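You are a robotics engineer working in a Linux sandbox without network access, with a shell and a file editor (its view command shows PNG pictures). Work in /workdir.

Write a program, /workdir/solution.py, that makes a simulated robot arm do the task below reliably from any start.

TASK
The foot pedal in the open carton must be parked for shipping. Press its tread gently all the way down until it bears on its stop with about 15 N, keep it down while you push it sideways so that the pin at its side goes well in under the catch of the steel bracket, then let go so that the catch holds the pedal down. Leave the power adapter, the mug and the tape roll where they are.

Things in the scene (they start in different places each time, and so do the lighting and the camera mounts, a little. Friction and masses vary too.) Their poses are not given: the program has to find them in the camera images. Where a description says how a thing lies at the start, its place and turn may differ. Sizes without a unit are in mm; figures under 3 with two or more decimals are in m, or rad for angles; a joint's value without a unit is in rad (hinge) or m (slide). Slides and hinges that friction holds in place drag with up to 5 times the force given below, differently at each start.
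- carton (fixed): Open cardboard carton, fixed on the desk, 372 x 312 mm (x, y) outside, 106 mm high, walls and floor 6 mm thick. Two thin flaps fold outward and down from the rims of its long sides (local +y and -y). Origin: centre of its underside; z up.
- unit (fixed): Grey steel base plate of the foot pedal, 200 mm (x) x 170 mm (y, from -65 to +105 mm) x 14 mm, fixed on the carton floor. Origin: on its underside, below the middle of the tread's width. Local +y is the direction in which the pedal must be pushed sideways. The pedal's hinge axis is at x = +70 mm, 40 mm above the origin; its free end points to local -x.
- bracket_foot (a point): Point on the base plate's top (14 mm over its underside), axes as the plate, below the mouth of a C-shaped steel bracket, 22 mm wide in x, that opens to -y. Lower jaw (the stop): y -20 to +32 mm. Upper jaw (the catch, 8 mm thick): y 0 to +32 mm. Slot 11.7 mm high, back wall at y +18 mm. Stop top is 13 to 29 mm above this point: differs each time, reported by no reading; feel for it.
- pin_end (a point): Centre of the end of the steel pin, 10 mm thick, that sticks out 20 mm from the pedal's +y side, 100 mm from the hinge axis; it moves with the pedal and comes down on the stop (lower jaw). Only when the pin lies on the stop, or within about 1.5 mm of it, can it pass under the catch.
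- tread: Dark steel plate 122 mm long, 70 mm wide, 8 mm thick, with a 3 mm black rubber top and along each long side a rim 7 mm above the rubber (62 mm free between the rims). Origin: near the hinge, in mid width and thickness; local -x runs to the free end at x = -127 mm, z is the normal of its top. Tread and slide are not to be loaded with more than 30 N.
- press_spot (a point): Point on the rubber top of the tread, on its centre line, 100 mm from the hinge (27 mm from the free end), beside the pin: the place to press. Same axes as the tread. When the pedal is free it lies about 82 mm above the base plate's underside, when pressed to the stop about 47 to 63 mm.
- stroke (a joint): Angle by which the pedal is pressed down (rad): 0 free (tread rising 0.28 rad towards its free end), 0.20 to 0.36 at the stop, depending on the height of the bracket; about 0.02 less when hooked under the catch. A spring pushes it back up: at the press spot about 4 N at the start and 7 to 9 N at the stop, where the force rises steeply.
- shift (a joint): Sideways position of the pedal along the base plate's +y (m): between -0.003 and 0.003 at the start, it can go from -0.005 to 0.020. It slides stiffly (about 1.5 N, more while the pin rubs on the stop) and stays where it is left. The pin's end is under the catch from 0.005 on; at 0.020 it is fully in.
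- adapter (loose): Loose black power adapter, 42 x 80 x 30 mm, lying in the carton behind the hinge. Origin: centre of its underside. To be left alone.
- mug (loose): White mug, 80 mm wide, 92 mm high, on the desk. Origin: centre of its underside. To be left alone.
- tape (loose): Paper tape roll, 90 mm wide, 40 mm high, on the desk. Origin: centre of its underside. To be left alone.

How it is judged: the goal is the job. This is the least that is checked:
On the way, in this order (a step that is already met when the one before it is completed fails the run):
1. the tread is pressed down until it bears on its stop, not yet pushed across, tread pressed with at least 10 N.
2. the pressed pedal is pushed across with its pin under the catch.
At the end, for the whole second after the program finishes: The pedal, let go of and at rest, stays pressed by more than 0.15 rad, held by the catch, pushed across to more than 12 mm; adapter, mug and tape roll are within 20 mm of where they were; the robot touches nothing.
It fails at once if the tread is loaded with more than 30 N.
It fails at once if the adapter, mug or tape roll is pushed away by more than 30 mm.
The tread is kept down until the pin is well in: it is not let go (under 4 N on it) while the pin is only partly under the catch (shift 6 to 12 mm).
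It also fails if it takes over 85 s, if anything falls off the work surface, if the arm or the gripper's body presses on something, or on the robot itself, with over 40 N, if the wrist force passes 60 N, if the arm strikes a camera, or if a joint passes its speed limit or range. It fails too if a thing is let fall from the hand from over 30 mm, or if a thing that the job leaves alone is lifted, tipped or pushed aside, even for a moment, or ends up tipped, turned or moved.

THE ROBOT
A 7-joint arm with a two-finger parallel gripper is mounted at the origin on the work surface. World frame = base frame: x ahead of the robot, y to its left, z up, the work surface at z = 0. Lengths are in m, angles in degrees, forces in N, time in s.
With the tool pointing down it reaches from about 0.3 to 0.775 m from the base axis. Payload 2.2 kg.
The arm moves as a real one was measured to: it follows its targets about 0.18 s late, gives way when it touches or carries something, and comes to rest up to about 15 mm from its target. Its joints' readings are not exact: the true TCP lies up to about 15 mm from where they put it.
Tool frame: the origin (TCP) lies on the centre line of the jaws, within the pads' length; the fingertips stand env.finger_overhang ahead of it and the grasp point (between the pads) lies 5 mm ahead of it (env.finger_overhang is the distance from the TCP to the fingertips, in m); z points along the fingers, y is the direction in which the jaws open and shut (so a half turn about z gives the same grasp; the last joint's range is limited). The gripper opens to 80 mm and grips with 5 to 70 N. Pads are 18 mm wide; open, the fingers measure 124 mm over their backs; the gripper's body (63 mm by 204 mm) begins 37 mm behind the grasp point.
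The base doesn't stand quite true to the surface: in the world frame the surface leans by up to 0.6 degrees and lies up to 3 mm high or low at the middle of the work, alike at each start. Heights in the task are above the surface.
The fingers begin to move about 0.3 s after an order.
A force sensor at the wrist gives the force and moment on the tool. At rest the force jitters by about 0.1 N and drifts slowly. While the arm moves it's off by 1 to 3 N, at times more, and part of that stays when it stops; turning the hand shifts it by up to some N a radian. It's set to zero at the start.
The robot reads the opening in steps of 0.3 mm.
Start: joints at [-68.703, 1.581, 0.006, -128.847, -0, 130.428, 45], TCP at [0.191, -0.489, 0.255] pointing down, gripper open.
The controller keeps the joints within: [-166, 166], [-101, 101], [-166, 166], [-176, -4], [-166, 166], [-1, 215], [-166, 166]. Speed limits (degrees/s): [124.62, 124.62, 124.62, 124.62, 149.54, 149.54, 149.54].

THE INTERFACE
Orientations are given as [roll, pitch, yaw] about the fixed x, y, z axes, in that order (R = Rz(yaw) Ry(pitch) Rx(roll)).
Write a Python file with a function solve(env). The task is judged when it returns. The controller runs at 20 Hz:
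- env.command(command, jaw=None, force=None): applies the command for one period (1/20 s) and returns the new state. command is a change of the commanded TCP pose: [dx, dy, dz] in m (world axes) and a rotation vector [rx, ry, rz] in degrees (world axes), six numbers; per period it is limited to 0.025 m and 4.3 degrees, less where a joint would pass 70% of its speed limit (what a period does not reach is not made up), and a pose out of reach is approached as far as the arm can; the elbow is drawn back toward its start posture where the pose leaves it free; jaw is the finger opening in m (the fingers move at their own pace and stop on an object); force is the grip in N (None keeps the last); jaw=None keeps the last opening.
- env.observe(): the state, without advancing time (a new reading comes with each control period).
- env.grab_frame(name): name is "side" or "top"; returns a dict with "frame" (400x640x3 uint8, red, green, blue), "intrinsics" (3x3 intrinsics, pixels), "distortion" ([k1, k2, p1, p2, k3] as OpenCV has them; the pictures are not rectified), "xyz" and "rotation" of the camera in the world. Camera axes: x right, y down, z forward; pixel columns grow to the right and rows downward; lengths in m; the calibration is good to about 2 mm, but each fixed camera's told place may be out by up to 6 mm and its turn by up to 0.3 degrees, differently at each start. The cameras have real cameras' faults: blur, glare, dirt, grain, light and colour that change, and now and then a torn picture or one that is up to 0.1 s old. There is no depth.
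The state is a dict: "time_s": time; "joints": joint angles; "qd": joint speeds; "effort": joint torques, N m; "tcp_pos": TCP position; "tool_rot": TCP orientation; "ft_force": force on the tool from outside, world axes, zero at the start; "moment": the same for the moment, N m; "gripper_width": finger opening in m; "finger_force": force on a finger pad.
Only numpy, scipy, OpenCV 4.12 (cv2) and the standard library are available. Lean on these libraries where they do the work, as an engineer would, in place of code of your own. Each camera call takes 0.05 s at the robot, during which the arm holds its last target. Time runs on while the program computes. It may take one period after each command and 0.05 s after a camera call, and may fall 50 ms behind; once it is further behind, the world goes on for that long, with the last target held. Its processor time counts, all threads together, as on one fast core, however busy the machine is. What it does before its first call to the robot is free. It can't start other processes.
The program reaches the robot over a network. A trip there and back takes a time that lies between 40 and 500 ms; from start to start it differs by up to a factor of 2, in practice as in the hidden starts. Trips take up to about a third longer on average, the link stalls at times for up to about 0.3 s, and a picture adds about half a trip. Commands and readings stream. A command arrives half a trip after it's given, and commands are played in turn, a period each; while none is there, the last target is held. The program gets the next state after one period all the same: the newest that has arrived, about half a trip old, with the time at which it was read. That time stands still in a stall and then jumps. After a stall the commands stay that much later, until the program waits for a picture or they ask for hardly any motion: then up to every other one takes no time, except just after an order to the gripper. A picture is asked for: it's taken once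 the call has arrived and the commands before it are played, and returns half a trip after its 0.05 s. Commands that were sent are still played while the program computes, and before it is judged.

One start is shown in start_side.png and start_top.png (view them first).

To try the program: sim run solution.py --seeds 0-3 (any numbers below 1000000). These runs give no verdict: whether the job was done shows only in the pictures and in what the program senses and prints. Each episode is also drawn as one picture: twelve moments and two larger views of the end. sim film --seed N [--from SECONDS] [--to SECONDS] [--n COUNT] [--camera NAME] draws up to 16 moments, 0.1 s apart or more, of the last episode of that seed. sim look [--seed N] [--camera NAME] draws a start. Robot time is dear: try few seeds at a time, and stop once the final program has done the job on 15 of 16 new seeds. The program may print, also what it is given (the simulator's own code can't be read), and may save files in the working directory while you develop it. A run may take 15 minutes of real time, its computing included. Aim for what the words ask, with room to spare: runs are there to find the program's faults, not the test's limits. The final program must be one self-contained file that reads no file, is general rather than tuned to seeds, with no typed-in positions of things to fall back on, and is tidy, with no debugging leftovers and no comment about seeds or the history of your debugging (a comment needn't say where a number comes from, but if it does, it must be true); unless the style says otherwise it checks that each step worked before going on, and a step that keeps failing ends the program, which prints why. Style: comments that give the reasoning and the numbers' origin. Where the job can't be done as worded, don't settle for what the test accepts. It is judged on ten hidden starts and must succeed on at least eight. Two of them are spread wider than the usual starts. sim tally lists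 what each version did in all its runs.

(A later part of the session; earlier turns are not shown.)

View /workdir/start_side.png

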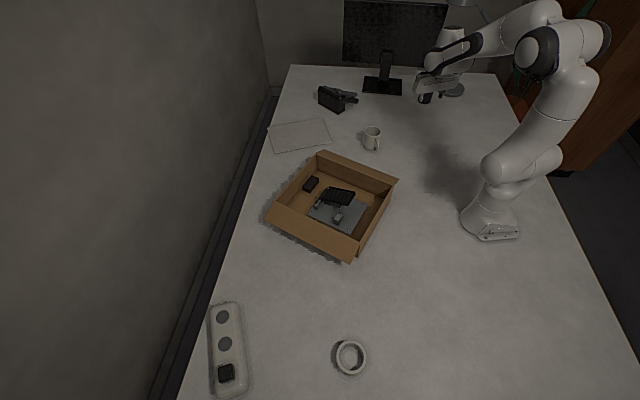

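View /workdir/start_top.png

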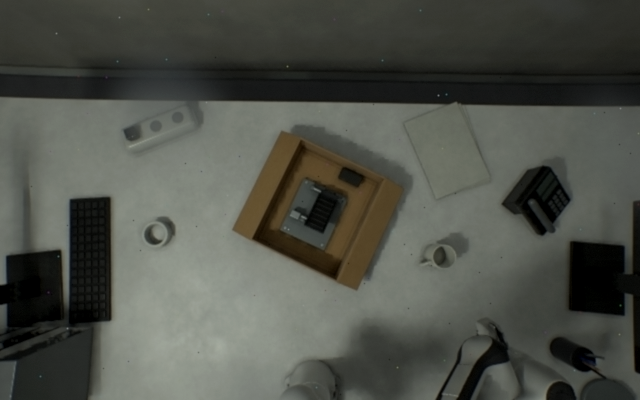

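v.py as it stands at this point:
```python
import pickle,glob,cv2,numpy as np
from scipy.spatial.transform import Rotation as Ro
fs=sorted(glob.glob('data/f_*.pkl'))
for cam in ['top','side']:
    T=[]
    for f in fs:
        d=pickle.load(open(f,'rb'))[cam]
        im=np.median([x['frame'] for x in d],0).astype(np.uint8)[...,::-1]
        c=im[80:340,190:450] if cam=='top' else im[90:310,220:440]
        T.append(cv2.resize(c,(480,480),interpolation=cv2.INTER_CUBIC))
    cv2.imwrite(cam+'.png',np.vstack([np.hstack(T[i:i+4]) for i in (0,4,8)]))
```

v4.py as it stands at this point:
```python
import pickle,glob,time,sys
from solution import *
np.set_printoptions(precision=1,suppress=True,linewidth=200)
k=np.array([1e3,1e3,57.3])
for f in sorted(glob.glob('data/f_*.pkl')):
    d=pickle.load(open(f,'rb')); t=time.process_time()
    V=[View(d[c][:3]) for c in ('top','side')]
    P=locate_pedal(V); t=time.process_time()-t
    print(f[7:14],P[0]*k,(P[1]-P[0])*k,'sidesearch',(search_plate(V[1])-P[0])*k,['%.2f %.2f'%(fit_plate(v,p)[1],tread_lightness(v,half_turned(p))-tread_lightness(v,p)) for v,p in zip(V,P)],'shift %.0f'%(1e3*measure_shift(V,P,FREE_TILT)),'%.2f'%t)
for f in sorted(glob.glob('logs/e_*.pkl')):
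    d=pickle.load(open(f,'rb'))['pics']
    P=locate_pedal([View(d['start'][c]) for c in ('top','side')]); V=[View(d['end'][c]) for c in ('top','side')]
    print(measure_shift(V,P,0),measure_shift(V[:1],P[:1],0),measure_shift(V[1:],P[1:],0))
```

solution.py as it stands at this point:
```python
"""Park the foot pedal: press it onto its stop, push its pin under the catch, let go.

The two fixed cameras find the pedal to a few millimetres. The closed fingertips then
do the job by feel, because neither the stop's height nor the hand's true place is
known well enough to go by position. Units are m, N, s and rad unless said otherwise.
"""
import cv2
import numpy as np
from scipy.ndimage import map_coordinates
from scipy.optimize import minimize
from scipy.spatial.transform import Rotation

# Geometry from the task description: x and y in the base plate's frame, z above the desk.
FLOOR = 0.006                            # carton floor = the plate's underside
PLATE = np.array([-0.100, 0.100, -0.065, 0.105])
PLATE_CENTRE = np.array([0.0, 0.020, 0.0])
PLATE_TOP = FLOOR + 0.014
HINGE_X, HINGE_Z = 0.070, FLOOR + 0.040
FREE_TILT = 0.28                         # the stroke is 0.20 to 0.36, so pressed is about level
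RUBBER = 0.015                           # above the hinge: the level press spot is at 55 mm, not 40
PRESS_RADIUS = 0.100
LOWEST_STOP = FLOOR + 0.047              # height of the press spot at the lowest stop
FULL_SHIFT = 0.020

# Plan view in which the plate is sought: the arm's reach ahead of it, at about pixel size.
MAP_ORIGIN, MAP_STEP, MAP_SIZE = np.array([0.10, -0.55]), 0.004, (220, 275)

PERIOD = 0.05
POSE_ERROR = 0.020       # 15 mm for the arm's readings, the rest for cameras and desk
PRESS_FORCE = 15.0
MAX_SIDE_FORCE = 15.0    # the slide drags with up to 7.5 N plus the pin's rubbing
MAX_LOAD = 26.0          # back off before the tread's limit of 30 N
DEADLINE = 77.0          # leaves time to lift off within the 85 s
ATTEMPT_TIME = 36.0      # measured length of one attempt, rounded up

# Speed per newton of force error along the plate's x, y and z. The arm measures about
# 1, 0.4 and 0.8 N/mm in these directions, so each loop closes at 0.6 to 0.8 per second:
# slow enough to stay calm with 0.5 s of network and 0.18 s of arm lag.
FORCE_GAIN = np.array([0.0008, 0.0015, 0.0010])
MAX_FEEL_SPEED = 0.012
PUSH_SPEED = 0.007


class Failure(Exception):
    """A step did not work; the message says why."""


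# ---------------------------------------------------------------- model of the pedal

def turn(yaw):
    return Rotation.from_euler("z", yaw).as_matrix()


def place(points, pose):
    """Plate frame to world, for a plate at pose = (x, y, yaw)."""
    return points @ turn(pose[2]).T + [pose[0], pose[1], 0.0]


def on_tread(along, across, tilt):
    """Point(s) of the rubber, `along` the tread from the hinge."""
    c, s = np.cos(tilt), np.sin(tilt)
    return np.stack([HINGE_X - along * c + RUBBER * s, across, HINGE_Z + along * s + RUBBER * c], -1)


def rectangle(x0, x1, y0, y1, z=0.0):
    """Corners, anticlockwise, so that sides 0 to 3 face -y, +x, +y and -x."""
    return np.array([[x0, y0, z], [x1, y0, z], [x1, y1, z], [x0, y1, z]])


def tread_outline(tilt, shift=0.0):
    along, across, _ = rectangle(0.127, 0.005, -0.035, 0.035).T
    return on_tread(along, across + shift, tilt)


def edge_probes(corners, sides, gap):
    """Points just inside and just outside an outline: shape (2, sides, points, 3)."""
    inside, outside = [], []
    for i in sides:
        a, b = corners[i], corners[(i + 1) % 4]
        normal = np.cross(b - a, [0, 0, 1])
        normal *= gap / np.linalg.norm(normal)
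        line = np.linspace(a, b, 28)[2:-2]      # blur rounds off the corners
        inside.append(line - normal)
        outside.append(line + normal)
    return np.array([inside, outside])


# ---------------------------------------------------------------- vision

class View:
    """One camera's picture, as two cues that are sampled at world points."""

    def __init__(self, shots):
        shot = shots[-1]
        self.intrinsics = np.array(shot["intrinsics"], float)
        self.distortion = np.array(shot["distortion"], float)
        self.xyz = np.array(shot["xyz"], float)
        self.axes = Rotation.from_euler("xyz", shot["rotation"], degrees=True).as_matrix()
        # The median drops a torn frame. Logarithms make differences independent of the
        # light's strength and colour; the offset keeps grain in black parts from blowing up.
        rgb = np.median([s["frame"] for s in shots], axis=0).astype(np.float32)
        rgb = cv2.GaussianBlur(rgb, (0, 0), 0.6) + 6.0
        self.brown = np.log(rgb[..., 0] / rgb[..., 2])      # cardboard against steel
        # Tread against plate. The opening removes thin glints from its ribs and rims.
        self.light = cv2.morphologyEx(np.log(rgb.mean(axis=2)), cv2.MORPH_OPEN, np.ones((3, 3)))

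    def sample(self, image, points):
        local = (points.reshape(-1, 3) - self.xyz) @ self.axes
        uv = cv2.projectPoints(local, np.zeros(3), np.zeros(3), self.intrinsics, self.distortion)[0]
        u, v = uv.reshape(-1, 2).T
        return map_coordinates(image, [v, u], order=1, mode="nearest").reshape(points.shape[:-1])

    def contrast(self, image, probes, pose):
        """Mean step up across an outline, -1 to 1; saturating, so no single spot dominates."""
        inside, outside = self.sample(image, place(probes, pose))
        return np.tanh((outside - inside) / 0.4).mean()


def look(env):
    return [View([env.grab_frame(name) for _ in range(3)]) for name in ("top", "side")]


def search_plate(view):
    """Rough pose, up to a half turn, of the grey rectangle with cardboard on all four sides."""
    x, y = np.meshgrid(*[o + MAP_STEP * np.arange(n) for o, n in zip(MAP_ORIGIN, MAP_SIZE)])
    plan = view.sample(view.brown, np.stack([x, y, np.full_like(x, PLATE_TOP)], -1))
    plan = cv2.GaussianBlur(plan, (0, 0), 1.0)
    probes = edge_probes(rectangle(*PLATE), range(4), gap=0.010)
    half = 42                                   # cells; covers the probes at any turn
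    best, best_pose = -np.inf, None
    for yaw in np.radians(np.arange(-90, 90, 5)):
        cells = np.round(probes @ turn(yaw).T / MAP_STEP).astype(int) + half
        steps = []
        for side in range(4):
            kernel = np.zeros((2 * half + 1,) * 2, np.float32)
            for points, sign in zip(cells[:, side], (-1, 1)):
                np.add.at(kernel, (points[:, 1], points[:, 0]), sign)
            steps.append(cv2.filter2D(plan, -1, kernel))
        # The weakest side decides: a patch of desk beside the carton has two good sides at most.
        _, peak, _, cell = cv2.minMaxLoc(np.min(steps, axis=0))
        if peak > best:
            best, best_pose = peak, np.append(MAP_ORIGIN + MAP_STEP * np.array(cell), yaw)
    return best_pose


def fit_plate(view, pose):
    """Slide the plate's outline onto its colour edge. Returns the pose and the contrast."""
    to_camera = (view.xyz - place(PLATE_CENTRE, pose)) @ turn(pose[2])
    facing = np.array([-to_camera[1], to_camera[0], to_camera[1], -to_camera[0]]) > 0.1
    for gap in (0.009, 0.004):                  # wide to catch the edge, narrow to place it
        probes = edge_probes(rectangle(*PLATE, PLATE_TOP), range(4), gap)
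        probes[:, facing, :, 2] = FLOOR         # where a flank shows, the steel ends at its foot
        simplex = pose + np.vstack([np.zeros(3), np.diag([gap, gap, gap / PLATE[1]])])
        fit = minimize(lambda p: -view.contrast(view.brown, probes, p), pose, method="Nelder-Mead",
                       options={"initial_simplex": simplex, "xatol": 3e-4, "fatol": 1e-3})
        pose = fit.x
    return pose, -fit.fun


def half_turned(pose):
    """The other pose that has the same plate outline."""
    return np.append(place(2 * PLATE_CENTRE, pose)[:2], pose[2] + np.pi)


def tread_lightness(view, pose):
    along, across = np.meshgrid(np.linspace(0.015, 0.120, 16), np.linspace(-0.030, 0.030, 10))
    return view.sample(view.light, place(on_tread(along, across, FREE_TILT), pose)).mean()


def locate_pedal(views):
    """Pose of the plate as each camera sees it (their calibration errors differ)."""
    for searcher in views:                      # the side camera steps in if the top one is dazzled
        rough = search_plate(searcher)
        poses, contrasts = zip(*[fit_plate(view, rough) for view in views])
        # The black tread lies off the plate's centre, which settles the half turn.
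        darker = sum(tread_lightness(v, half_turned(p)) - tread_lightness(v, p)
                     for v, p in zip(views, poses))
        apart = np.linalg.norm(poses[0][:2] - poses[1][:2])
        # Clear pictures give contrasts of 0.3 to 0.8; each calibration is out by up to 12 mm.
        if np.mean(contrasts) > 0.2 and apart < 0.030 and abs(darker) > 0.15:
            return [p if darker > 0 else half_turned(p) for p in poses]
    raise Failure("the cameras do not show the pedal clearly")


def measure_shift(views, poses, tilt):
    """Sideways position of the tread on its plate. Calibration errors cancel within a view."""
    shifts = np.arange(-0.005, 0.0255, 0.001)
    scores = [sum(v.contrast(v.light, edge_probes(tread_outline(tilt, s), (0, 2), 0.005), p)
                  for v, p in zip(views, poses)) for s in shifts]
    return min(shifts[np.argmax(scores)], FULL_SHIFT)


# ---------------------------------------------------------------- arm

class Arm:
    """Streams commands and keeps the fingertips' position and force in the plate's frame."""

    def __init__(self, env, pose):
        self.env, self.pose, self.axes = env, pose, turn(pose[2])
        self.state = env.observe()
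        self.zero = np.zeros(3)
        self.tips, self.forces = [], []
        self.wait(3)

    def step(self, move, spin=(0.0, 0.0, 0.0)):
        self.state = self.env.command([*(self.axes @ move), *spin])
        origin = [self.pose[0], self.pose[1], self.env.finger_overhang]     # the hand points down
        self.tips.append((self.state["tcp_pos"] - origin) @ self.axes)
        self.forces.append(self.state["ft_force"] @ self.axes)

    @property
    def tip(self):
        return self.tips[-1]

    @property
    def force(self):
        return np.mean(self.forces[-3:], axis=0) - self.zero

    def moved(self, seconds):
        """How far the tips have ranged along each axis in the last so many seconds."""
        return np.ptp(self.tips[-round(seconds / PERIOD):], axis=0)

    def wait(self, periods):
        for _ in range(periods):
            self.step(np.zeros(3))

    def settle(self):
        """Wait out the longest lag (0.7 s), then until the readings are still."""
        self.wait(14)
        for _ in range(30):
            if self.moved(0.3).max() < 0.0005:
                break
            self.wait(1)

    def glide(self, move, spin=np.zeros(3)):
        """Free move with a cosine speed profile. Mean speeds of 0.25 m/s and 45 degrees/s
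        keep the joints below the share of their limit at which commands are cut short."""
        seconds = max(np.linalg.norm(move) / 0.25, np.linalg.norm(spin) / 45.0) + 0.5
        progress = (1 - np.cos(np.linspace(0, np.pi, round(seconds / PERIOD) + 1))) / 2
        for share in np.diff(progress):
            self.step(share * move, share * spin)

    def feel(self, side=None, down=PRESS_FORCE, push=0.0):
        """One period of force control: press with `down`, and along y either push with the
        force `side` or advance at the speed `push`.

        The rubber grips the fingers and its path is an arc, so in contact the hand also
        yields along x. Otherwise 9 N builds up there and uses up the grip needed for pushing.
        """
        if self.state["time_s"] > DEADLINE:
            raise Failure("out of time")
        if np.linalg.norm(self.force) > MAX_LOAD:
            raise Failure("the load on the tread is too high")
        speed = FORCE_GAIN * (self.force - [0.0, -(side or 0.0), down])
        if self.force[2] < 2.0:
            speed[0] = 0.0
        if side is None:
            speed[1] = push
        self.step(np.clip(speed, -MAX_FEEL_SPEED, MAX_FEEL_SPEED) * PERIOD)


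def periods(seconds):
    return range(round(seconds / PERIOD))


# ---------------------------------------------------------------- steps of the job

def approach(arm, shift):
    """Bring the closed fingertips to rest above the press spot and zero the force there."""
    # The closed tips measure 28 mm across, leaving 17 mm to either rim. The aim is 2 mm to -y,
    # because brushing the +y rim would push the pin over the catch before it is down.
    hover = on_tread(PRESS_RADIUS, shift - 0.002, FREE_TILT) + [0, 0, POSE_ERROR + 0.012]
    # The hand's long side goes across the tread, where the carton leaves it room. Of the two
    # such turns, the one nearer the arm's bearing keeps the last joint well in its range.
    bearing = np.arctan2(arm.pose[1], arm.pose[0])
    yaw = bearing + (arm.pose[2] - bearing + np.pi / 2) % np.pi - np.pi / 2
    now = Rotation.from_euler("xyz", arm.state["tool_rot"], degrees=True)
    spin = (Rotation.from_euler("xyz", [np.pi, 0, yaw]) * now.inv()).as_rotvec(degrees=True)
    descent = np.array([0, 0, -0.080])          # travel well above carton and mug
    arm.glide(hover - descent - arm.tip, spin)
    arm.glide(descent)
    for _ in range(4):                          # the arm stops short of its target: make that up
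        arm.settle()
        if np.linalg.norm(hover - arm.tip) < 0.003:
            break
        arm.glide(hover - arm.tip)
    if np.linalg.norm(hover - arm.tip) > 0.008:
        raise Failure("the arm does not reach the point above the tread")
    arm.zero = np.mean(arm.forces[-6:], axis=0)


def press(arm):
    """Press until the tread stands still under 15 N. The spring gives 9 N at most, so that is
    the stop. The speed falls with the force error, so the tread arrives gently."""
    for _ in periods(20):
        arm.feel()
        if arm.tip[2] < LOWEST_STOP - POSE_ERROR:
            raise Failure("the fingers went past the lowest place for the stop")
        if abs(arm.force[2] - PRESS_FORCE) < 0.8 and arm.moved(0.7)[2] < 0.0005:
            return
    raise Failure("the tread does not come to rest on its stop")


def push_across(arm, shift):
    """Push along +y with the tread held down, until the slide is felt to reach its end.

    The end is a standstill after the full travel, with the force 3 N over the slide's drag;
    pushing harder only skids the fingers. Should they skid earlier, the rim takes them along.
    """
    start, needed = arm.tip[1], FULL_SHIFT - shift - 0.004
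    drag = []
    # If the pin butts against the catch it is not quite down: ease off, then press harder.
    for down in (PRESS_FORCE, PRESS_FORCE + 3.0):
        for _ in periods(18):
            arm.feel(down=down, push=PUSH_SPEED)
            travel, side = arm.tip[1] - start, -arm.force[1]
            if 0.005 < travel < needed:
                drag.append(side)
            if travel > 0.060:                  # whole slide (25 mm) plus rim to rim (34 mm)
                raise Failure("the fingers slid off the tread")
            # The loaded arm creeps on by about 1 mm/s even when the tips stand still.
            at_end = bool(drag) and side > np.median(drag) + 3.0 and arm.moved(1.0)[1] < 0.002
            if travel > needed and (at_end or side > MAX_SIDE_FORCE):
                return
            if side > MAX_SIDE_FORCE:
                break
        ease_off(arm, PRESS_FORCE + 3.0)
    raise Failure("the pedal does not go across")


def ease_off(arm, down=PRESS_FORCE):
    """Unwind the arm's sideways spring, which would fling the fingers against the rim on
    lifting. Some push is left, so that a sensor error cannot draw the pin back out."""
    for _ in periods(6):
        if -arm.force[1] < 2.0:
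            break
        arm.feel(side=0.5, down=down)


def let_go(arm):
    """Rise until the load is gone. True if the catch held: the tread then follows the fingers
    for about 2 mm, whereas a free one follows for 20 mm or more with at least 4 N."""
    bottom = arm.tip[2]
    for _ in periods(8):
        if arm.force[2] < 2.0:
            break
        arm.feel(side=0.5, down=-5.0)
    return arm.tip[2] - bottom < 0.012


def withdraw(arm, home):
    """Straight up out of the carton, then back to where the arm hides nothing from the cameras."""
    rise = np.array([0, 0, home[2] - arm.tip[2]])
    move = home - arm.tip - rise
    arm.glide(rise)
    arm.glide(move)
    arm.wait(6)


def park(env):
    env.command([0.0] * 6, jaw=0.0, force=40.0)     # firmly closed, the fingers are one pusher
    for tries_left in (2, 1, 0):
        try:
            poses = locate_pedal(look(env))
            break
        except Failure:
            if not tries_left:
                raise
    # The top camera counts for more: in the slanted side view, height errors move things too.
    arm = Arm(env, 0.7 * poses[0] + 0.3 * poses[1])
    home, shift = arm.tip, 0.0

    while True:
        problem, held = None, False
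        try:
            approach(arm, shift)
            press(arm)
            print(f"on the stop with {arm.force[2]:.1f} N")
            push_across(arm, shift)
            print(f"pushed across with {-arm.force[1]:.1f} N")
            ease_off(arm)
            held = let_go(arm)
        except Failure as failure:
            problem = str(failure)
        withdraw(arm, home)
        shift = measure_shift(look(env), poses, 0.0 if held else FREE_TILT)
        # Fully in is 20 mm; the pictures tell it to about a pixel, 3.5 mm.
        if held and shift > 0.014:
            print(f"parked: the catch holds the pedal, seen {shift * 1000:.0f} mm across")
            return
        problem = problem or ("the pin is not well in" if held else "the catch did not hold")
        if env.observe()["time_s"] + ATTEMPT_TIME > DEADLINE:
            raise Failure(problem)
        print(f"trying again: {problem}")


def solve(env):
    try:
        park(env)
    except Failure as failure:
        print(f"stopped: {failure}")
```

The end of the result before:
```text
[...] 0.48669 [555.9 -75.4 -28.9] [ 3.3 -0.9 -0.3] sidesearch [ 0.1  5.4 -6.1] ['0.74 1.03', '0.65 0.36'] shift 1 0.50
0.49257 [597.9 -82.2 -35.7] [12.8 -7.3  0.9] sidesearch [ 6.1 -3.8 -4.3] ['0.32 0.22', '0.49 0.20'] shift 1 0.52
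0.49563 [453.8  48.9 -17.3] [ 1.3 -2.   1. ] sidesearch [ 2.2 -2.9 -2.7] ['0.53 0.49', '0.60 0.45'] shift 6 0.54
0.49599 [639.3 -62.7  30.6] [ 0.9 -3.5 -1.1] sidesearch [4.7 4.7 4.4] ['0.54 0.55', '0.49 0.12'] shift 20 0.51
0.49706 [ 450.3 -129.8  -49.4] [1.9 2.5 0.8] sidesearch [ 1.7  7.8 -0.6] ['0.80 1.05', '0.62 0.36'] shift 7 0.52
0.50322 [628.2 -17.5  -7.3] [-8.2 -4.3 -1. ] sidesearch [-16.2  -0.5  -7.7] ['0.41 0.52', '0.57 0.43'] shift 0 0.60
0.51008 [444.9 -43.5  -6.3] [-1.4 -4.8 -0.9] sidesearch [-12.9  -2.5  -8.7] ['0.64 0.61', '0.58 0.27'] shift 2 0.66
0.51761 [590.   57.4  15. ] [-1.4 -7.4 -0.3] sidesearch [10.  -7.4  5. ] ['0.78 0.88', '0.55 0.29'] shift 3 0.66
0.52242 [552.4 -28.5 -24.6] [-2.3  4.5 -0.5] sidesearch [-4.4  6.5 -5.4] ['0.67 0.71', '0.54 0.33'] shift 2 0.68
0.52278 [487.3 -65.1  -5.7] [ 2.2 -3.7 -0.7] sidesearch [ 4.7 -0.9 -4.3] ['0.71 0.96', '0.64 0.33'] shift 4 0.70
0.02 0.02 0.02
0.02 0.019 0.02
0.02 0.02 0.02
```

```bash
cd /workdir; cat > v5.py <<'E'
import pickle,glob,time,sys
from solution import *
np.set_printoptions(precision=2,suppress=True,linewidth=220)
sh=np.arange(-.006,.027,.002)
def cur(V,P,tilt):
    v,p=V[0],P[0]
    a=np.array([v.contrast(v.light, edge_probes(tread_outline(tilt, s), (0, 2), 0.005), p) for s in sh])
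    a2=np.array([v.contrast(v.light, edge_probes(tread_outline(tilt, s), (2,), 0.005), p) for s in sh])
    v,p=V[1],P[1]
    b=np.array([v.contrast(v.light, edge_probes(tread_outline(tilt, s), (0, 2), 0.005), p) for s in sh])
    c=[]
    for s in sh:
        pr=edge_probes(tread_outline(tilt, s), (0, 2), 0.005); pr[:,0,:,2]+=.007; pr[:,1,:,2]-=.011
        c.append(v.contrast(v.light,pr,p))
    c=np.array(c)
    print(['%3.0f (%.2f)'%(sh[x.argmax()]*1e3,x.max()) for x in (a,a2,b,c,a+c)])
for f in sorted(glob.glob('data/f_*.pkl')):
    d=pickle.load(open(f,'rb'))
    V=[View(d[c][:3]) for c in ('top','side')]
    cur(V,locate_pedal(V),.28)
for f in sorted(glob.glob('logs/e_*.pkl')):
    d=pickle.load(open(f,'rb'))['pics']
    P=locate_pedal([View(d['start'][c]) for c in ('top','side')]); V=[View(d['end'][c]) for c in ('top','side')]
    cur(V,P,0)
E
python3 v5.py
```

```text
[' 12 (0.36)', ' -6 (0.81)', '  6 (0.43)', '  4 (0.74)', '  6 (1.01)']
['  2 (0.85)', '  0 (0.96)', '  4 (0.94)', '  4 (0.94)', '  2 (1.77)']
['  0 (1.00)', ' -2 (1.00)', '  2 (0.60)', '  6 (0.66)', '  4 (1.54)']
['  0 (0.62)', '  0 (0.61)', '  2 (0.46)', '  8 (0.61)', '  4 (1.08)']
['  2 (0.78)', '  0 (0.86)', '  6 (0.85)', '  4 (0.99)', '  4 (1.75)']
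['  2 (0.92)', '  0 (0.95)', ' 20 (0.89)', ' 18 (0.91)', ' 20 (0.94)']
['  0 (0.99)', ' -2 (1.00)', '  8 (0.80)', '  8 (0.96)', '  4 (1.85)']
['  0 (0.77)', ' -2 (0.73)', '  8 (0.70)', '  8 (0.98)', '  4 (1.52)']
['  0 (0.91)', ' -2 (0.98)', ' 12 (0.61)', ' 10 (0.92)', '  2 (1.35)']
[' -2 (0.99)', ' -4 (0.99)', '  4 (0.46)', '  4 (0.77)', '  2 (1.68)']
[' -2 (0.96)', ' -4 (0.97)', '  4 (0.56)', '  4 (0.80)', '  2 (1.66)']
['  0 (1.00)', '  0 (1.00)', ' 10 (0.51)', ' 12 (0.90)', '  6 (1.44)']
[' 22 (0.73)', ' 20 (0.96)', ' 22 (0.73)', ' 22 (0.75)', ' 22 (1.48)']
[' 20 (0.97)', ' 14 (0.99)', ' 24 (0.93)', ' 22 (0.96)', ' 22 (1.91)']
[' 20 (0.63)', ' 20 (0.58)', ' 26 (0.56)', ' 24 (0.93)', ' 22 (1.53)']
```

```bash
cd /workdir; python3 - <<'E'
s=open('solution.py').read()
a=s.index("def measure_shift"); b=s.index("# ---------------------------------------------------------------- arm")
s=s[:a]+'''def measure_shift(top, pose, tilt):
    """Sideways position of the tread on its plate, or None if glints hide its edges.
    Tread and plate are seen by the same camera, so its calibration error cancels."""
    shifts = np.arange(-0.005, 0.0255, 0.001)
    scores = [top.contrast(top.light, edge_probes(tread_outline(tilt, s), (0, 2), 0.005), pose)
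              for s in shifts]
    return min(shifts[np.argmax(scores)], FULL_SHIFT) if max(scores) > 0.5 else None


'''+s[b:]
s=s.replace('''def look(env):
    return [View([env.grab_frame(name) for _ in range(3)]) for name in ("top", "side")]
''','''def look(env, camera):
    return View([env.grab_frame(camera) for _ in range(3)])
''').replace("locate_pedal(look(env))",'locate_pedal([look(env, "top"), look(env, "side")])')
a=s.index("        shift = measure_shift(look"); b=s.index("        problem = problem or")
s=s[:a]+'''        seen = measure_shift(look(env, "top"), poses[0], 0.0 if held else FREE_TILT)
        # Fully in is 20 mm; the picture tells it to about a pixel, 3.5 mm.
        if held and (seen is None or seen > 0.014):
            print("parked: the catch holds the pedal,",
                  "judged by feel alone" if seen is None else f"seen {seen * 1000:.0f} mm across")
            return
        shift = shift if seen is None else seen
'''+s[b:]
open('solution.py','w').write(s)
E
cat > dbg_tail.py <<'E'

import pickle
_solve=solve
class _Spy:
    def __init__(s,env): s.e=env; s.finger_overhang=env.finger_overhang; s.log=[]; s.pics=[]; s.ph=0
    def observe(s): return s.e.observe()
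    def grab_frame(s,n):
        f=s.e.grab_frame(n); s.pics.append((n,f)); return f
    def command(s,*a,**k): return s.e.command(*a,**k)
_L=[]; _ph=['']
def _wrap(n):
    f=globals()[n]
    def g(*a,**k):
        _ph[0]=n; return f(*a,**k)
    globals()[n]=g
for n in ('approach','press','push_across','ease_off','let_go','withdraw'): _wrap(n)
_step=Arm.step
def _st(s,*a,**k):
    _step(s,*a,**k); _L.append((_ph[0],s.state['time_s'],s.tip*1e3,s.forces[-1]-s.zero))
Arm.step=_st
def solve(env):
    e=_Spy(env); _solve(e)
    name='%.5f'%e.pics[0][1]['xyz'][0]; np.set_printoptions(precision=1,suppress=True)
    import itertools
    for ph,g in itertools.groupby(_L,lambda l:l[0]):
        g=list(g); F=np.array([l[3] for l in g])
        if ph: print('%-11s t %.1f tip'%(ph,g[-1][1]),g[-1][2],'F',g[-1][3],'Fz %.1f..%.1f |F| %.1f'%(F[:,2].min(),F[:,2].max(),np.linalg.norm(F,axis=1).max()))
    print(name)
    pickle.dump((_L,e.pics),open('/workdir/logs/s_%s.pkl'%name,'wb'))
E
cat solution.py dbg_tail.py > dbg.py; sim run dbg.py --seeds 1,7,11,3
```

```text
seed 1: ran (34.35 s, 0.33 s of it while the program computed)
  peaks (forces smoothed over 0.04 s; joint_speed as a share of its limit): {'wrist_N': 18.85, 'joint_speed': 0.3}
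  printed:
    on the stop with 14.2 N
    pushed across with 11.1 N
    parked: the catch holds the pedal, seen 20 mm across
    approach    t 6.8 tip [-22.4  -1.8 118.4] F [ 0.6  0.7 -0.3] Fz -4.7..3.9 |F| 5.7
    press       t 13.7 tip [-29.4  -3.6  68.6] F [-5.5  1.  14.7] Fz -0.5..14.7 |F| 15.7
    push_across t 20.9 tip [-29.8  19.2  68.6] F [ -0.6 -11.2  14.7] Fz 13.8..16.6 |F| 18.5
    ease_off    t 24.4 tip [-30.1  17.4  68.7] F [ 2.1 -1.9 12.1] Fz 11.9..14.9 |F| 18.8
    let_go      t 27.3 tip [-31.8  17.   71.3] F [ 1.6 -0.3  1.7] Fz 1.7..12.8 |F| 13.1
    withdraw    t 32.1 tip [-613.3 -385.1  246.2] F [-0.6 -0.6 -0.5] Fz -2.3..3.0 |F| 3.8
    0.48564
seed 7: ran (37.42 s, 0.42 s of it while the program computed)
  peaks (forces smoothed over 0.04 s; joint_speed as a share of its limit): {'wrist_N': 20.2, 'joint_speed': 0.27}
  printed:
    on the stop with 14.5 N
    pushed across with 11.2 N
    parked: the catch holds the pedal, seen 20 mm across
    approach    t 8.2 tip [-21.3  -1.1 118.7] F [-0.2 -0.  -0.1] Fz -2.3..2.1 |F| 3.8
    press       t 16.9 tip [-29.8  -0.4  62.5] F [-5.3 -2.4 14.7] Fz -0.7..14.7 |F| 15.8
    push_across t 24.1 tip [-30.5  22.4  62.6] F [  0.  -11.5  15.9] Fz 9.5..16.7 |F| 19.6
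    ease_off    t 27.9 tip [-30.4  20.7  62.5] F [-1.9 -2.  16.9] Fz 15.4..19.2 |F| 20.3
    let_go      t 30.6 tip [-31.3  19.4  65.1] F [1.7 0.5 1.5] Fz 1.5..16.4 |F| 16.6
    withdraw    t 35.4 tip [-325.6 -612.4  246.7] F [ 1.1 -0.8 -0.7] Fz -3.3..3.1 |F| 3.5
    0.48249
seed 11: ran (36.43 s, 0.33 s of it while the program computed)
  peaks (forces smoothed over 0.04 s; joint_speed as a share of its limit): {'wrist_N': 20.77, 'joint_speed': 0.25}
  printed:
    on the stop with 14.4 N
    pushed across with 11.2 N
    parked: the catch holds the pedal, seen 20 mm across
    approach    t 8.1 tip [-21.7  -1.9 118.8] F [ 0.1 -0.3  0.1] Fz -2.7..3.8 |F| 4.0
    press       t 16.5 tip [-30.4  -0.5  64.3] F [-4.7 -3.6 14.7] Fz -0.5..14.7 |F| 15.9
    push_across t 23.5 tip [-31.2  21.5  64.6] F [ -0.3 -11.3  15.8] Fz 9.8..16.5 |F| 19.4
    ease_off    t 27.1 tip [-31.1  19.5  64.4] F [-1.  -1.9 15.4] Fz 15.3..19.5 |F| 21.0
    let_go      t 29.8 tip [-31.1  18.4  67.1] F [1.1 0.8 1.6] Fz 1.6..15.3 |F| 15.4
    withdraw    t 34.1 tip [-115.6 -559.6  247.4] F [ 0.9 -1.1 -0.6] Fz -3.4..2.0 |F| 3.7
    0.49257
seed 3: ran (31.69 s, 0.34 s of it while the program computed)
  peaks (forces smoothed over 0.04 s; joint_speed as a share of its limit): {'wrist_N': 18.96, 'joint_speed': 0.33}
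  printed:
    on the stop with 14.3 N
    pushed across with 10.2 N
    parked: the catch holds the pedal, seen 20 mm across
    approach    t 5.6 tip [-22.3  -1.3 119.4] F [-0.  -0.  -0.2] Fz -3.7..2.7 |F| 3.9
    press       t 13.8 tip [-30.4  -1.1  62. ] F [-4.3  0.1 14.5] Fz -0.6..14.5 |F| 15.1
    push_across t 20.1 tip [-31.1  21.9  62.2] F [  0.3 -10.3  12.6] Fz 10.9..18.2 |F| 19.0
    ease_off    t 23.1 tip [-31.1  20.5  62.1] F [ 0.1 -1.8 14.7] Fz 12.6..15.1 |F| 17.2
    let_go      t 25.7 tip [-33.1  19.6  64.7] F [ 1.8 -0.3  1.8] Fz 1.8..14.8 |F| 14.8
    withdraw    t 29.8 tip [-211.9 -467.   246.3] F [ 0.2 -0.2 -0.7] Fz -2.2..2.1 |F| 3.6
    0.51008
seed 1 drawn, picture: /workdir/pics/film_22_1.png
seed 3 drawn, picture: /workdir/pics/film_22_3.png
seed 7 drawn, picture: /workdir/pics/film_22_7.png
seed 11 drawn, picture: /workdir/pics/film_22_11.png
4 run
```

```bash
cd /workdir; cat > tr.py <<'E'
import pickle,sys,numpy as np
np.set_printoptions(precision=1,suppress=True)
L,_=pickle.load(open('logs/s_%s.pkl'%sys.argv[1],'rb'))
for l in L[::6]:
    if l[0] in ('press','push_across','ease_off','let_go'): print(l[0][:5],'%.1f'%l[1],l[2],l[3])
E
python3 tr.py 0.48249
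```

View /workdir/pics/film_22_7.png

```text
press 8.4 [-21.3  -1.1 118.7] [ 0.4 -0.3 -0.4]
press 8.7 [-21.4  -1.1 118.5] [ 0.2 -0.3  0. ]
press 9.0 [-21.5  -1.1 118.3] [ 0.2 -0.1 -0.2]
press 9.3 [-21.7  -1.3 117.6] [ 0.3 -0.2 -0.7]
press 9.6 [-22.3  -1.4 114.1] [ 0.   0.4 -0. ]
press 9.9 [-22.3  -1.4 110.4] [ 0.4  0.3 -0. ]
press 10.2 [-22.4  -1.3 106.9] [ 0.  -0.1 -0.1]
press 10.5 [-22.4  -1.3 103.2] [ 0.4 -0.  -0.1]
press 10.8 [-22.5  -1.3  99.7] [ 0.  -0.3  0.3]
press 11.1 [-22.6  -1.3  97. ] [-0.5  0.1  2. ]
press 11.4 [-22.6  -1.2  96.6] [-1.2 -0.3  3.3]
press 11.7 [-22.8  -1.1  96.1] [-1.5 -0.6  4.4]
press 11.9 [-23.   -1.1  95.3] [-1.7 -0.7  4.8]
press 12.3 [-23.9  -1.   91.9] [-2.8 -0.7  5.2]
press 12.6 [-24.3  -0.8  89. ] [-3.5 -0.9  5.4]
press 12.9 [-24.8  -0.7  86.3] [-4.4 -0.5  5.9]
press 13.2 [-25.3  -0.6  83.7] [-4.4 -1.   6.4]
press 13.5 [-26.   -0.5  81.1] [-3.9 -1.3  6.1]
press 13.8 [-26.7  -0.5  78.7] [-3.9 -1.5  6.5]
press 14.1 [-27.2  -0.5  76.4] [-3.8 -1.3  6.3]
press 14.4 [-27.8  -0.4  74.1] [-3.7 -1.1  6.2]
press 14.7 [-28.2  -0.4  71.8] [-3.8 -1.1  6.5]
press 15.0 [-28.6  -0.4  69.8] [-3.3 -1.6  7.3]
press 15.2 [-28.9  -0.3  68.2] [-2.8 -1.3  7.3]
press 15.6 [-29.2  -0.4  66.1] [-3.4 -1.4  7.9]
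press 15.9 [-29.5  -0.3  64.3] [-3.  -0.9  8. ]
press 16.2 [-29.6  -0.3  62.9] [-3.9 -1.7 10.2]
press 16.5 [-29.7  -0.4  62.7] [-4.2 -1.9 11.9]
press 16.8 [-29.7  -0.4  62.6] [-4.9 -2.2 13.6]
push_ 17.1 [-29.8  -0.4  62.5] [-5.5 -2.6 15.5]
push_ 17.4 [-29.8  -0.4  62.4] [-5.3 -3.  16.7]
push_ 17.7 [-29.9  -0.1  62.4] [-4.6 -3.7 16. ]
push_ 18.0 [-29.9   0.1  62.4] [-3.9 -4.2 15.8]
push_ 18.3 [-30.    0.3  62.5] [-3.5 -5.  15.7]
push_ 18.6 [-30.    0.6  62.5] [-3.2 -5.9 15.3]
push_ 18.9 [-30.    0.8  62.5] [-2.7 -6.7 15.5]
push_ 19.2 [-30.    1.1  62.5] [-2.1 -7.5 14.9]
push_ 19.4 [-30.    1.3  62.6] [-1.9 -8.3 14.8]
push_ 19.8 [-30.1   2.   62.6] [-1.1 -8.4 13.5]
push_ 20.1 [-30.1   3.9  62.8] [ 1.  -7.6 10.7]
push_ 20.4 [-30.2   5.7  62.8] [ 1.7 -7.3  9.6]
push_ 20.7 [-30.3   7.2  62.8] [ 2.1 -7.6 10.5]
push_ 21.0 [-30.3   8.5  62.7] [ 2.  -7.7 11.2]
push_ 21.3 [-30.4   9.9  62.7] [ 2.2 -8.1 11.9]
push_ 21.6 [-30.4  11.2  62.7] [ 2.4 -8.  12.1]
push_ 21.9 [-30.5  12.6  62.6] [ 3.  -8.3 12.8]
push_ 22.2 [-30.5  14.   62.6] [ 2.9 -8.4 12.7]
push_ 22.5 [-30.6  15.6  62.6] [ 2.8 -8.7 13.3]
push_ 22.8 [-30.6  17.6  62.6] [ 2.3 -8.4 14.1]
push_ 23.1 [-30.5  19.8  62.6] [ 1.3 -8.5 14.6]
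push_ 23.4 [-30.5  21.7  62.6] [ 0.8 -9.6 15. ]
push_ 23.7 [-30.5  21.9  62.6] [  0.4 -10.3  15.4]
push_ 24.0 [-30.5  22.2  62.6] [ -0.  -10.8  15.4]
ease_ 24.3 [-30.5  22.5  62.6] [ -0.3 -11.6  15.9]
ease_ 24.6 [-30.5  22.7  62.7] [ -0.4 -12.   15.8]
ease_ 24.9 [-30.5  22.6  62.7] [ -0.8 -10.8  15.9]
ease_ 25.2 [-30.4  22.6  62.7] [-1.3 -9.7 15.7]
ease_ 25.5 [-30.4  22.4  62.7] [-1.5 -8.7 15.8]
ease_ 25.8 [-30.4  22.2  62.6] [-2.2 -7.9 16.5]
ease_ 26.1 [-30.4  22.   62.6] [-2.7 -6.7 16.7]
ease_ 26.4 [-30.3  21.8  62.6] [-3.3 -6.  17.2]
ease_ 26.7 [-30.3  21.6  62.6] [-3.5 -5.3 18. ]
ease_ 27.0 [-30.3  21.4  62.5] [-3.9 -4.5 18.5]
ease_ 27.3 [-30.3  21.2  62.5] [-3.6 -3.5 18.6]
ease_ 27.6 [-30.4  20.9  62.5] [-3.  -2.6 17.5]
ease_ 27.9 [-30.4  20.7  62.5] [-1.9 -2.  16.9]
let_g 28.2 [-30.4  20.5  62.5] [-1.4 -1.7 16. ]
let_g 28.5 [-30.4  20.3  62.6] [-0.8 -1.2 14.3]
let_g 28.8 [-30.4  20.1  62.7] [ 0.2 -0.7 12.1]
let_g 29.1 [-30.4  20.   62.8] [ 0.8 -0.3  9.8]
let_g 29.4 [-30.4  19.8  62.9] [ 1.3 -0.1  7.8]
let_g 29.7 [-30.3  19.8  63.6] [ 0.8 -0.8  7. ]
let_g 30.0 [-30.3  19.8  64.9] [2.6 0.2 4.2]
let_g 30.3 [-30.3  19.7  65. ] [2.5 0.4 2.7]
let_g 30.6 [-31.3  19.4  65.1] [1.7 0.5 1.5]
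```

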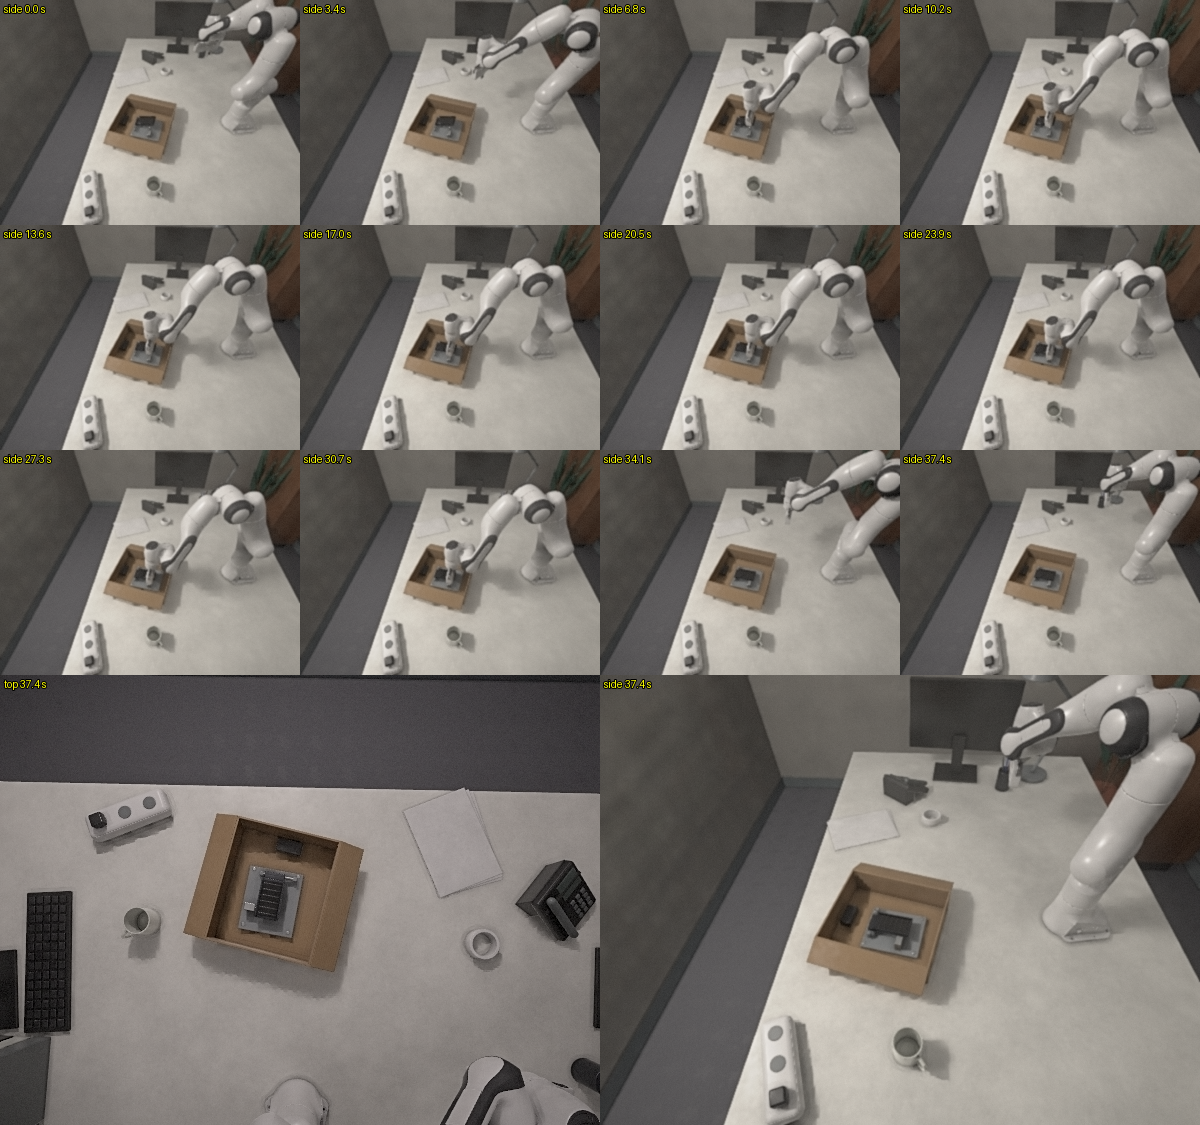

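```bash
cd /workdir; python3 - <<'E'
s=open('solution.py').read()
s=s.replace('''        if abs(arm.force[2] - PRESS_FORCE) < 0.8 and arm.moved(0.7)[2] < 0.0005:
''','''        if abs(arm.force[2] - PRESS_FORCE) < 0.8 and arm.moved(1.5)[2] < 0.0005:
''')
s=s.replace('''            arm.feel(down=down, push=PUSH_SPEED)
''','''            # When the slide breaks free the downward force sags by several N, toward the
            # spring's own force; so the push slows down until the force is made up.
            pace = np.clip(1 - (down - arm.force[2]) / 3.0, 0.0, 1.0)
            arm.feel(down=down, push=PUSH_SPEED * pace)
''').replace("for _ in periods(18):","for _ in periods(22):")
s=s.replace("FORCE_GAIN = np.array([0.0008, 0.0015, 0.0010])","FORCE_GAIN = np.array([0.0008, 0.0015, 0.0013])")
s=s.replace('''closes at 0.6 to 0.8 per second:
# slow enough to stay calm''','''closes at 0.6 to 1 per second:
# slow enough to stay stable''').replace("PUSH_SPEED = 0.007","PUSH_SPEED = 0.006")
s=s.replace("MAX_FEEL_SPEED = 0.012","MAX_FEEL_SPEED = 0.010").replace("ATTEMPT_TIME = 36.0","ATTEMPT_TIME = 38.0")
open('solution.py','w').write(s)
E
mk(){ cat solution.py dbg_tail.py > $1; cat >> $1; }
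mk d0.py </dev/null
inj(){ mk $1 <<E
_lp=locate_pedal
_i=Arm.__init__
def _ini(s,env,pose):
    _i(s,env,np.append(place(np.array([$2,$3,0.]),pose)[:2],pose[2]))
Arm.__init__=_ini
E
}
inj d1.py 0.0 0.020; inj d2.py 0.0 -0.020; inj d3.py 0.020 0; inj d4.py -0.020 0
mk d5.py <<'E'
_q=[]
def _c(s,*a,**k):
    _q.append(s.e.command(*a,**k)); return _q[max(0,len(_q)-8)]
_Spy.command=_c
E
sim run d0.py --seeds 7; for i in 1 2 3 4; do echo == $i; sim run d$i.py --seeds 0; done; echo == delay; sim run d5.py --seeds 11
```

```text
seed 7: ran (42.83 s, 0.42 s of it while the program computed)
  peaks (forces smoothed over 0.04 s; joint_speed as a share of its limit): {'wrist_N': 19.94, 'joint_speed': 0.27}
  printed:
    on the stop with 15.7 N
    pushed across with 11.6 N
    parked: the catch holds the pedal, seen 20 mm across
    approach    t 8.2 tip [-21.3  -1.1 118.7] F [-0.2 -0.  -0.1] Fz -2.3..2.1 |F| 3.8
    press       t 18.2 tip [-29.9  -0.4  62.4] F [-4.  -2.3 15.7] Fz -0.5..17.4 |F| 18.6
    push_across t 29.1 tip [-30.5  22.4  62.7] F [ -0.2 -11.6  15.8] Fz 10.2..16.1 |F| 19.8
    ease_off    t 33.2 tip [-30.3  20.7  62.5] F [-1.9 -1.9 16.1] Fz 15.0..18.8 |F| 20.0
    let_go      t 36.0 tip [-30.7  19.6  65.1] F [1.5 0.6 1.4] Fz 1.4..16.0 |F| 16.2
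    withdraw    t 40.8 tip [-326.  -612.7  246.7] F [-0.7 -1.4 -0.2] Fz -1.9..2.4 |F| 4.2
    0.48249
seed 7 drawn, picture: /workdir/pics/film_23_7.png
1 run
== 1
seed 0: ran (41.23 s, 0.5 s of it while the program computed)
  peaks (forces smoothed over 0.04 s; joint_speed as a share of its limit): {'wrist_N': 18.31, 'joint_speed': 0.25}
  printed:
    on the stop with 14.9 N
    pushed across with 8.9 N
    parked: the catch holds the pedal, seen 20 mm across
    approach    t 8.5 tip [-21.1  -1.2 118.7] F [-0.8 -0.2 -0.1] Fz -2.1..2.7 |F| 3.8
    press       t 16.1 tip [-29.8  -0.6  79.2] F [-4.9 -1.1 14.6] Fz -0.3..15.4 |F| 17.1
    push_across t 26.9 tip [-30.4  22.2  79.2] F [ 2.  -9.  14.9] Fz 12.7..15.5 |F| 17.6
    ease_off    t 30.7 tip [-30.2  21.6  79.1] F [-3.3 -1.8 16.4] Fz 14.9..16.6 |F| 18.2
    let_go      t 34.3 tip [-30.5  20.   81.7] F [2.5 0.2 1.8] Fz 1.8..17.6 |F| 18.0
    withdraw    t 38.9 tip [-376.7 -530.4  247.4] F [-0.9 -0.1  0.3] Fz -2.4..2.3 |F| 3.3
    0.50322
seed 0 drawn, picture: /workdir/pics/film_24_0.png
1 run
== 2
seed 0: ran (40.19 s, 0.5 s of it while the program computed)
  peaks (forces smoothed over 0.04 s; joint_speed as a share of its limit): {'wrist_N': 17.53, 'joint_speed': 0.25}
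  printed:
    on the stop with 15.0 N
    pushed across with 9.5 N
    parked: the catch holds the pedal, seen 20 mm across
    approach    t 8.5 tip [-21.2  -1.3 118.8] F [-0.7 -0.3  0.2] Fz -2.0..2.6 |F| 3.9
    press       t 16.8 tip [-29.9  -1.7  77.8] F [-4.  -0.7 15.1] Fz -0.3..16.0 |F| 17.1
    push_across t 26.4 tip [-31.4  22.5  78.5] F [ 0.1 -9.7 14.4] Fz 12.9..15.3 |F| 17.3
    ease_off    t 29.7 tip [-31.2  21.1  78.2] F [ 0.1 -1.9 15.2] Fz 13.9..15.8 |F| 17.8
    let_go      t 33.5 tip [-30.8  20.4  81.9] F [1.7 0.3 1.8] Fz 1.8..15.2 |F| 15.2
    withdraw    t 37.9 tip [-378.4 -493.8  247.3] F [-0.3 -1.   0.6] Fz -2.8..2.0 |F| 4.2
    0.50322
seed 0 drawn, picture: /workdir/pics/film_25_0.png
1 run
== 3
seed 0: ran (40.79 s, 0.21 s of it while the program computed)
  peaks (forces smoothed over 0.04 s; joint_speed as a share of its limit): {'wrist_N': 17.26, 'joint_speed': 0.25}
  printed:
    on the stop with 15.1 N
    pushed across with 8.5 N
    parked: the catch holds the pedal, seen 20 mm across
    approach    t 8.2 tip [-21.   -1.5 119.1] F [-0.4 -0.1 -0. ] Fz -2.7..2.4 |F| 4.5
    press       t 16.9 tip [-29.2  -1.6  71.4] F [-4.9 -1.  15.1] Fz -0.3..16.1 |F| 17.6
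    push_across t 26.9 tip [-30.   21.1  71.5] F [ 1.7 -8.5 14.7] Fz 12.8..15.2 |F| 17.2
    ease_off    t 30.1 tip [-29.9  20.3  71.4] F [-0.9 -1.9 15.6] Fz 14.6..15.6 |F| 17.5
    let_go      t 34.0 tip [-29.9  19.7  73.8] F [ 1.8 -0.1  1.7] Fz 1.7..15.8 |F| 15.9
    withdraw    t 38.5 tip [-396.3 -515.3  247. ] F [-0.5 -0.6  0.9] Fz -2.3..2.3 |F| 3.3
    0.50322
seed 0 drawn, picture: /workdir/pics/film_26_0.png
1 run
== 4
seed 0: ran (42.17 s, 0.5 s of it while the program computed)
  peaks (forces smoothed over 0.04 s; joint_speed as a share of its limit): {'wrist_N': 18.22, 'joint_speed': 0.26}
  printed:
    on the stop with 14.9 N
    pushed across with 9.4 N
    parked: the catch holds the pedal, seen 20 mm across
    approach    t 8.5 tip [-21.3  -1.3 118.4] F [-0.7 -0.3  0.3] Fz -2.1..2.8 |F| 3.9
    press       t 16.8 tip [-29.6  -0.8  69.5] F [-5. -1. 15.] Fz -0.5..15.5 |F| 16.8
    push_across t 27.9 tip [-30.4  22.8  69.6] F [ 2.  -9.7 14.8] Fz 12.7..15.2 |F| 17.8
    ease_off    t 31.5 tip [-30.3  21.9  69.6] F [-2.1 -1.9 16.3] Fz 14.5..16.5 |F| 18.3
    let_go      t 35.3 tip [-30.8  20.3  72.5] F [1.9 0.2 1.9] Fz 1.9..16.9 |F| 17.3
    withdraw    t 39.8 tip [-354.3 -509.5  248. ] F [-1.1 -1.2 -0.7] Fz -2.3..2.1 |F| 3.4
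    0.50322
seed 0 drawn, picture: /workdir/pics/film_27_0.png
1 run
== delay
seed 11: ran (45.01 s, 0.33 s of it while the program computed)
  peaks (forces smoothed over 0.04 s; joint_speed as a share of its limit): {'wrist_N': 20.87, 'joint_speed': 0.25}
  printed:
    on the stop with 15.7 N
    pushed across with 11.7 N
    parked: the catch holds the pedal, seen 20 mm across
    approach    t 8.4 tip [-21.7  -1.7 118.7] F [ 0.3 -0.3  0.2] Fz -2.7..3.7 |F| 4.0
    press       t 19.2 tip [-30.3  -0.2  64.1] F [-2.4 -3.8 15.5] Fz -0.6..19.3 |F| 20.8
    push_across t 30.5 tip [-30.7  21.7  64.6] F [ -0.5 -11.8  15.2] Fz 12.8..16.3 |F| 19.7
    ease_off    t 35.0 tip [-30.7  19.7  64.4] F [-0.4 -1.6 14.2] Fz 14.2..19.0 |F| 20.9
    let_go      t 38.0 tip [-31.   18.4  67.1] F [0.9 0.8 1.7] Fz 1.7..14.2 |F| 14.2
    withdraw    t 42.4 tip [-112.6 -519.9  252.3] F [-0.2 -0.7 -0.2] Fz -2.0..3.0 |F| 3.5
    0.49257
seed 11 drawn, picture: /workdir/pics/film_28_11.png
1 run
```

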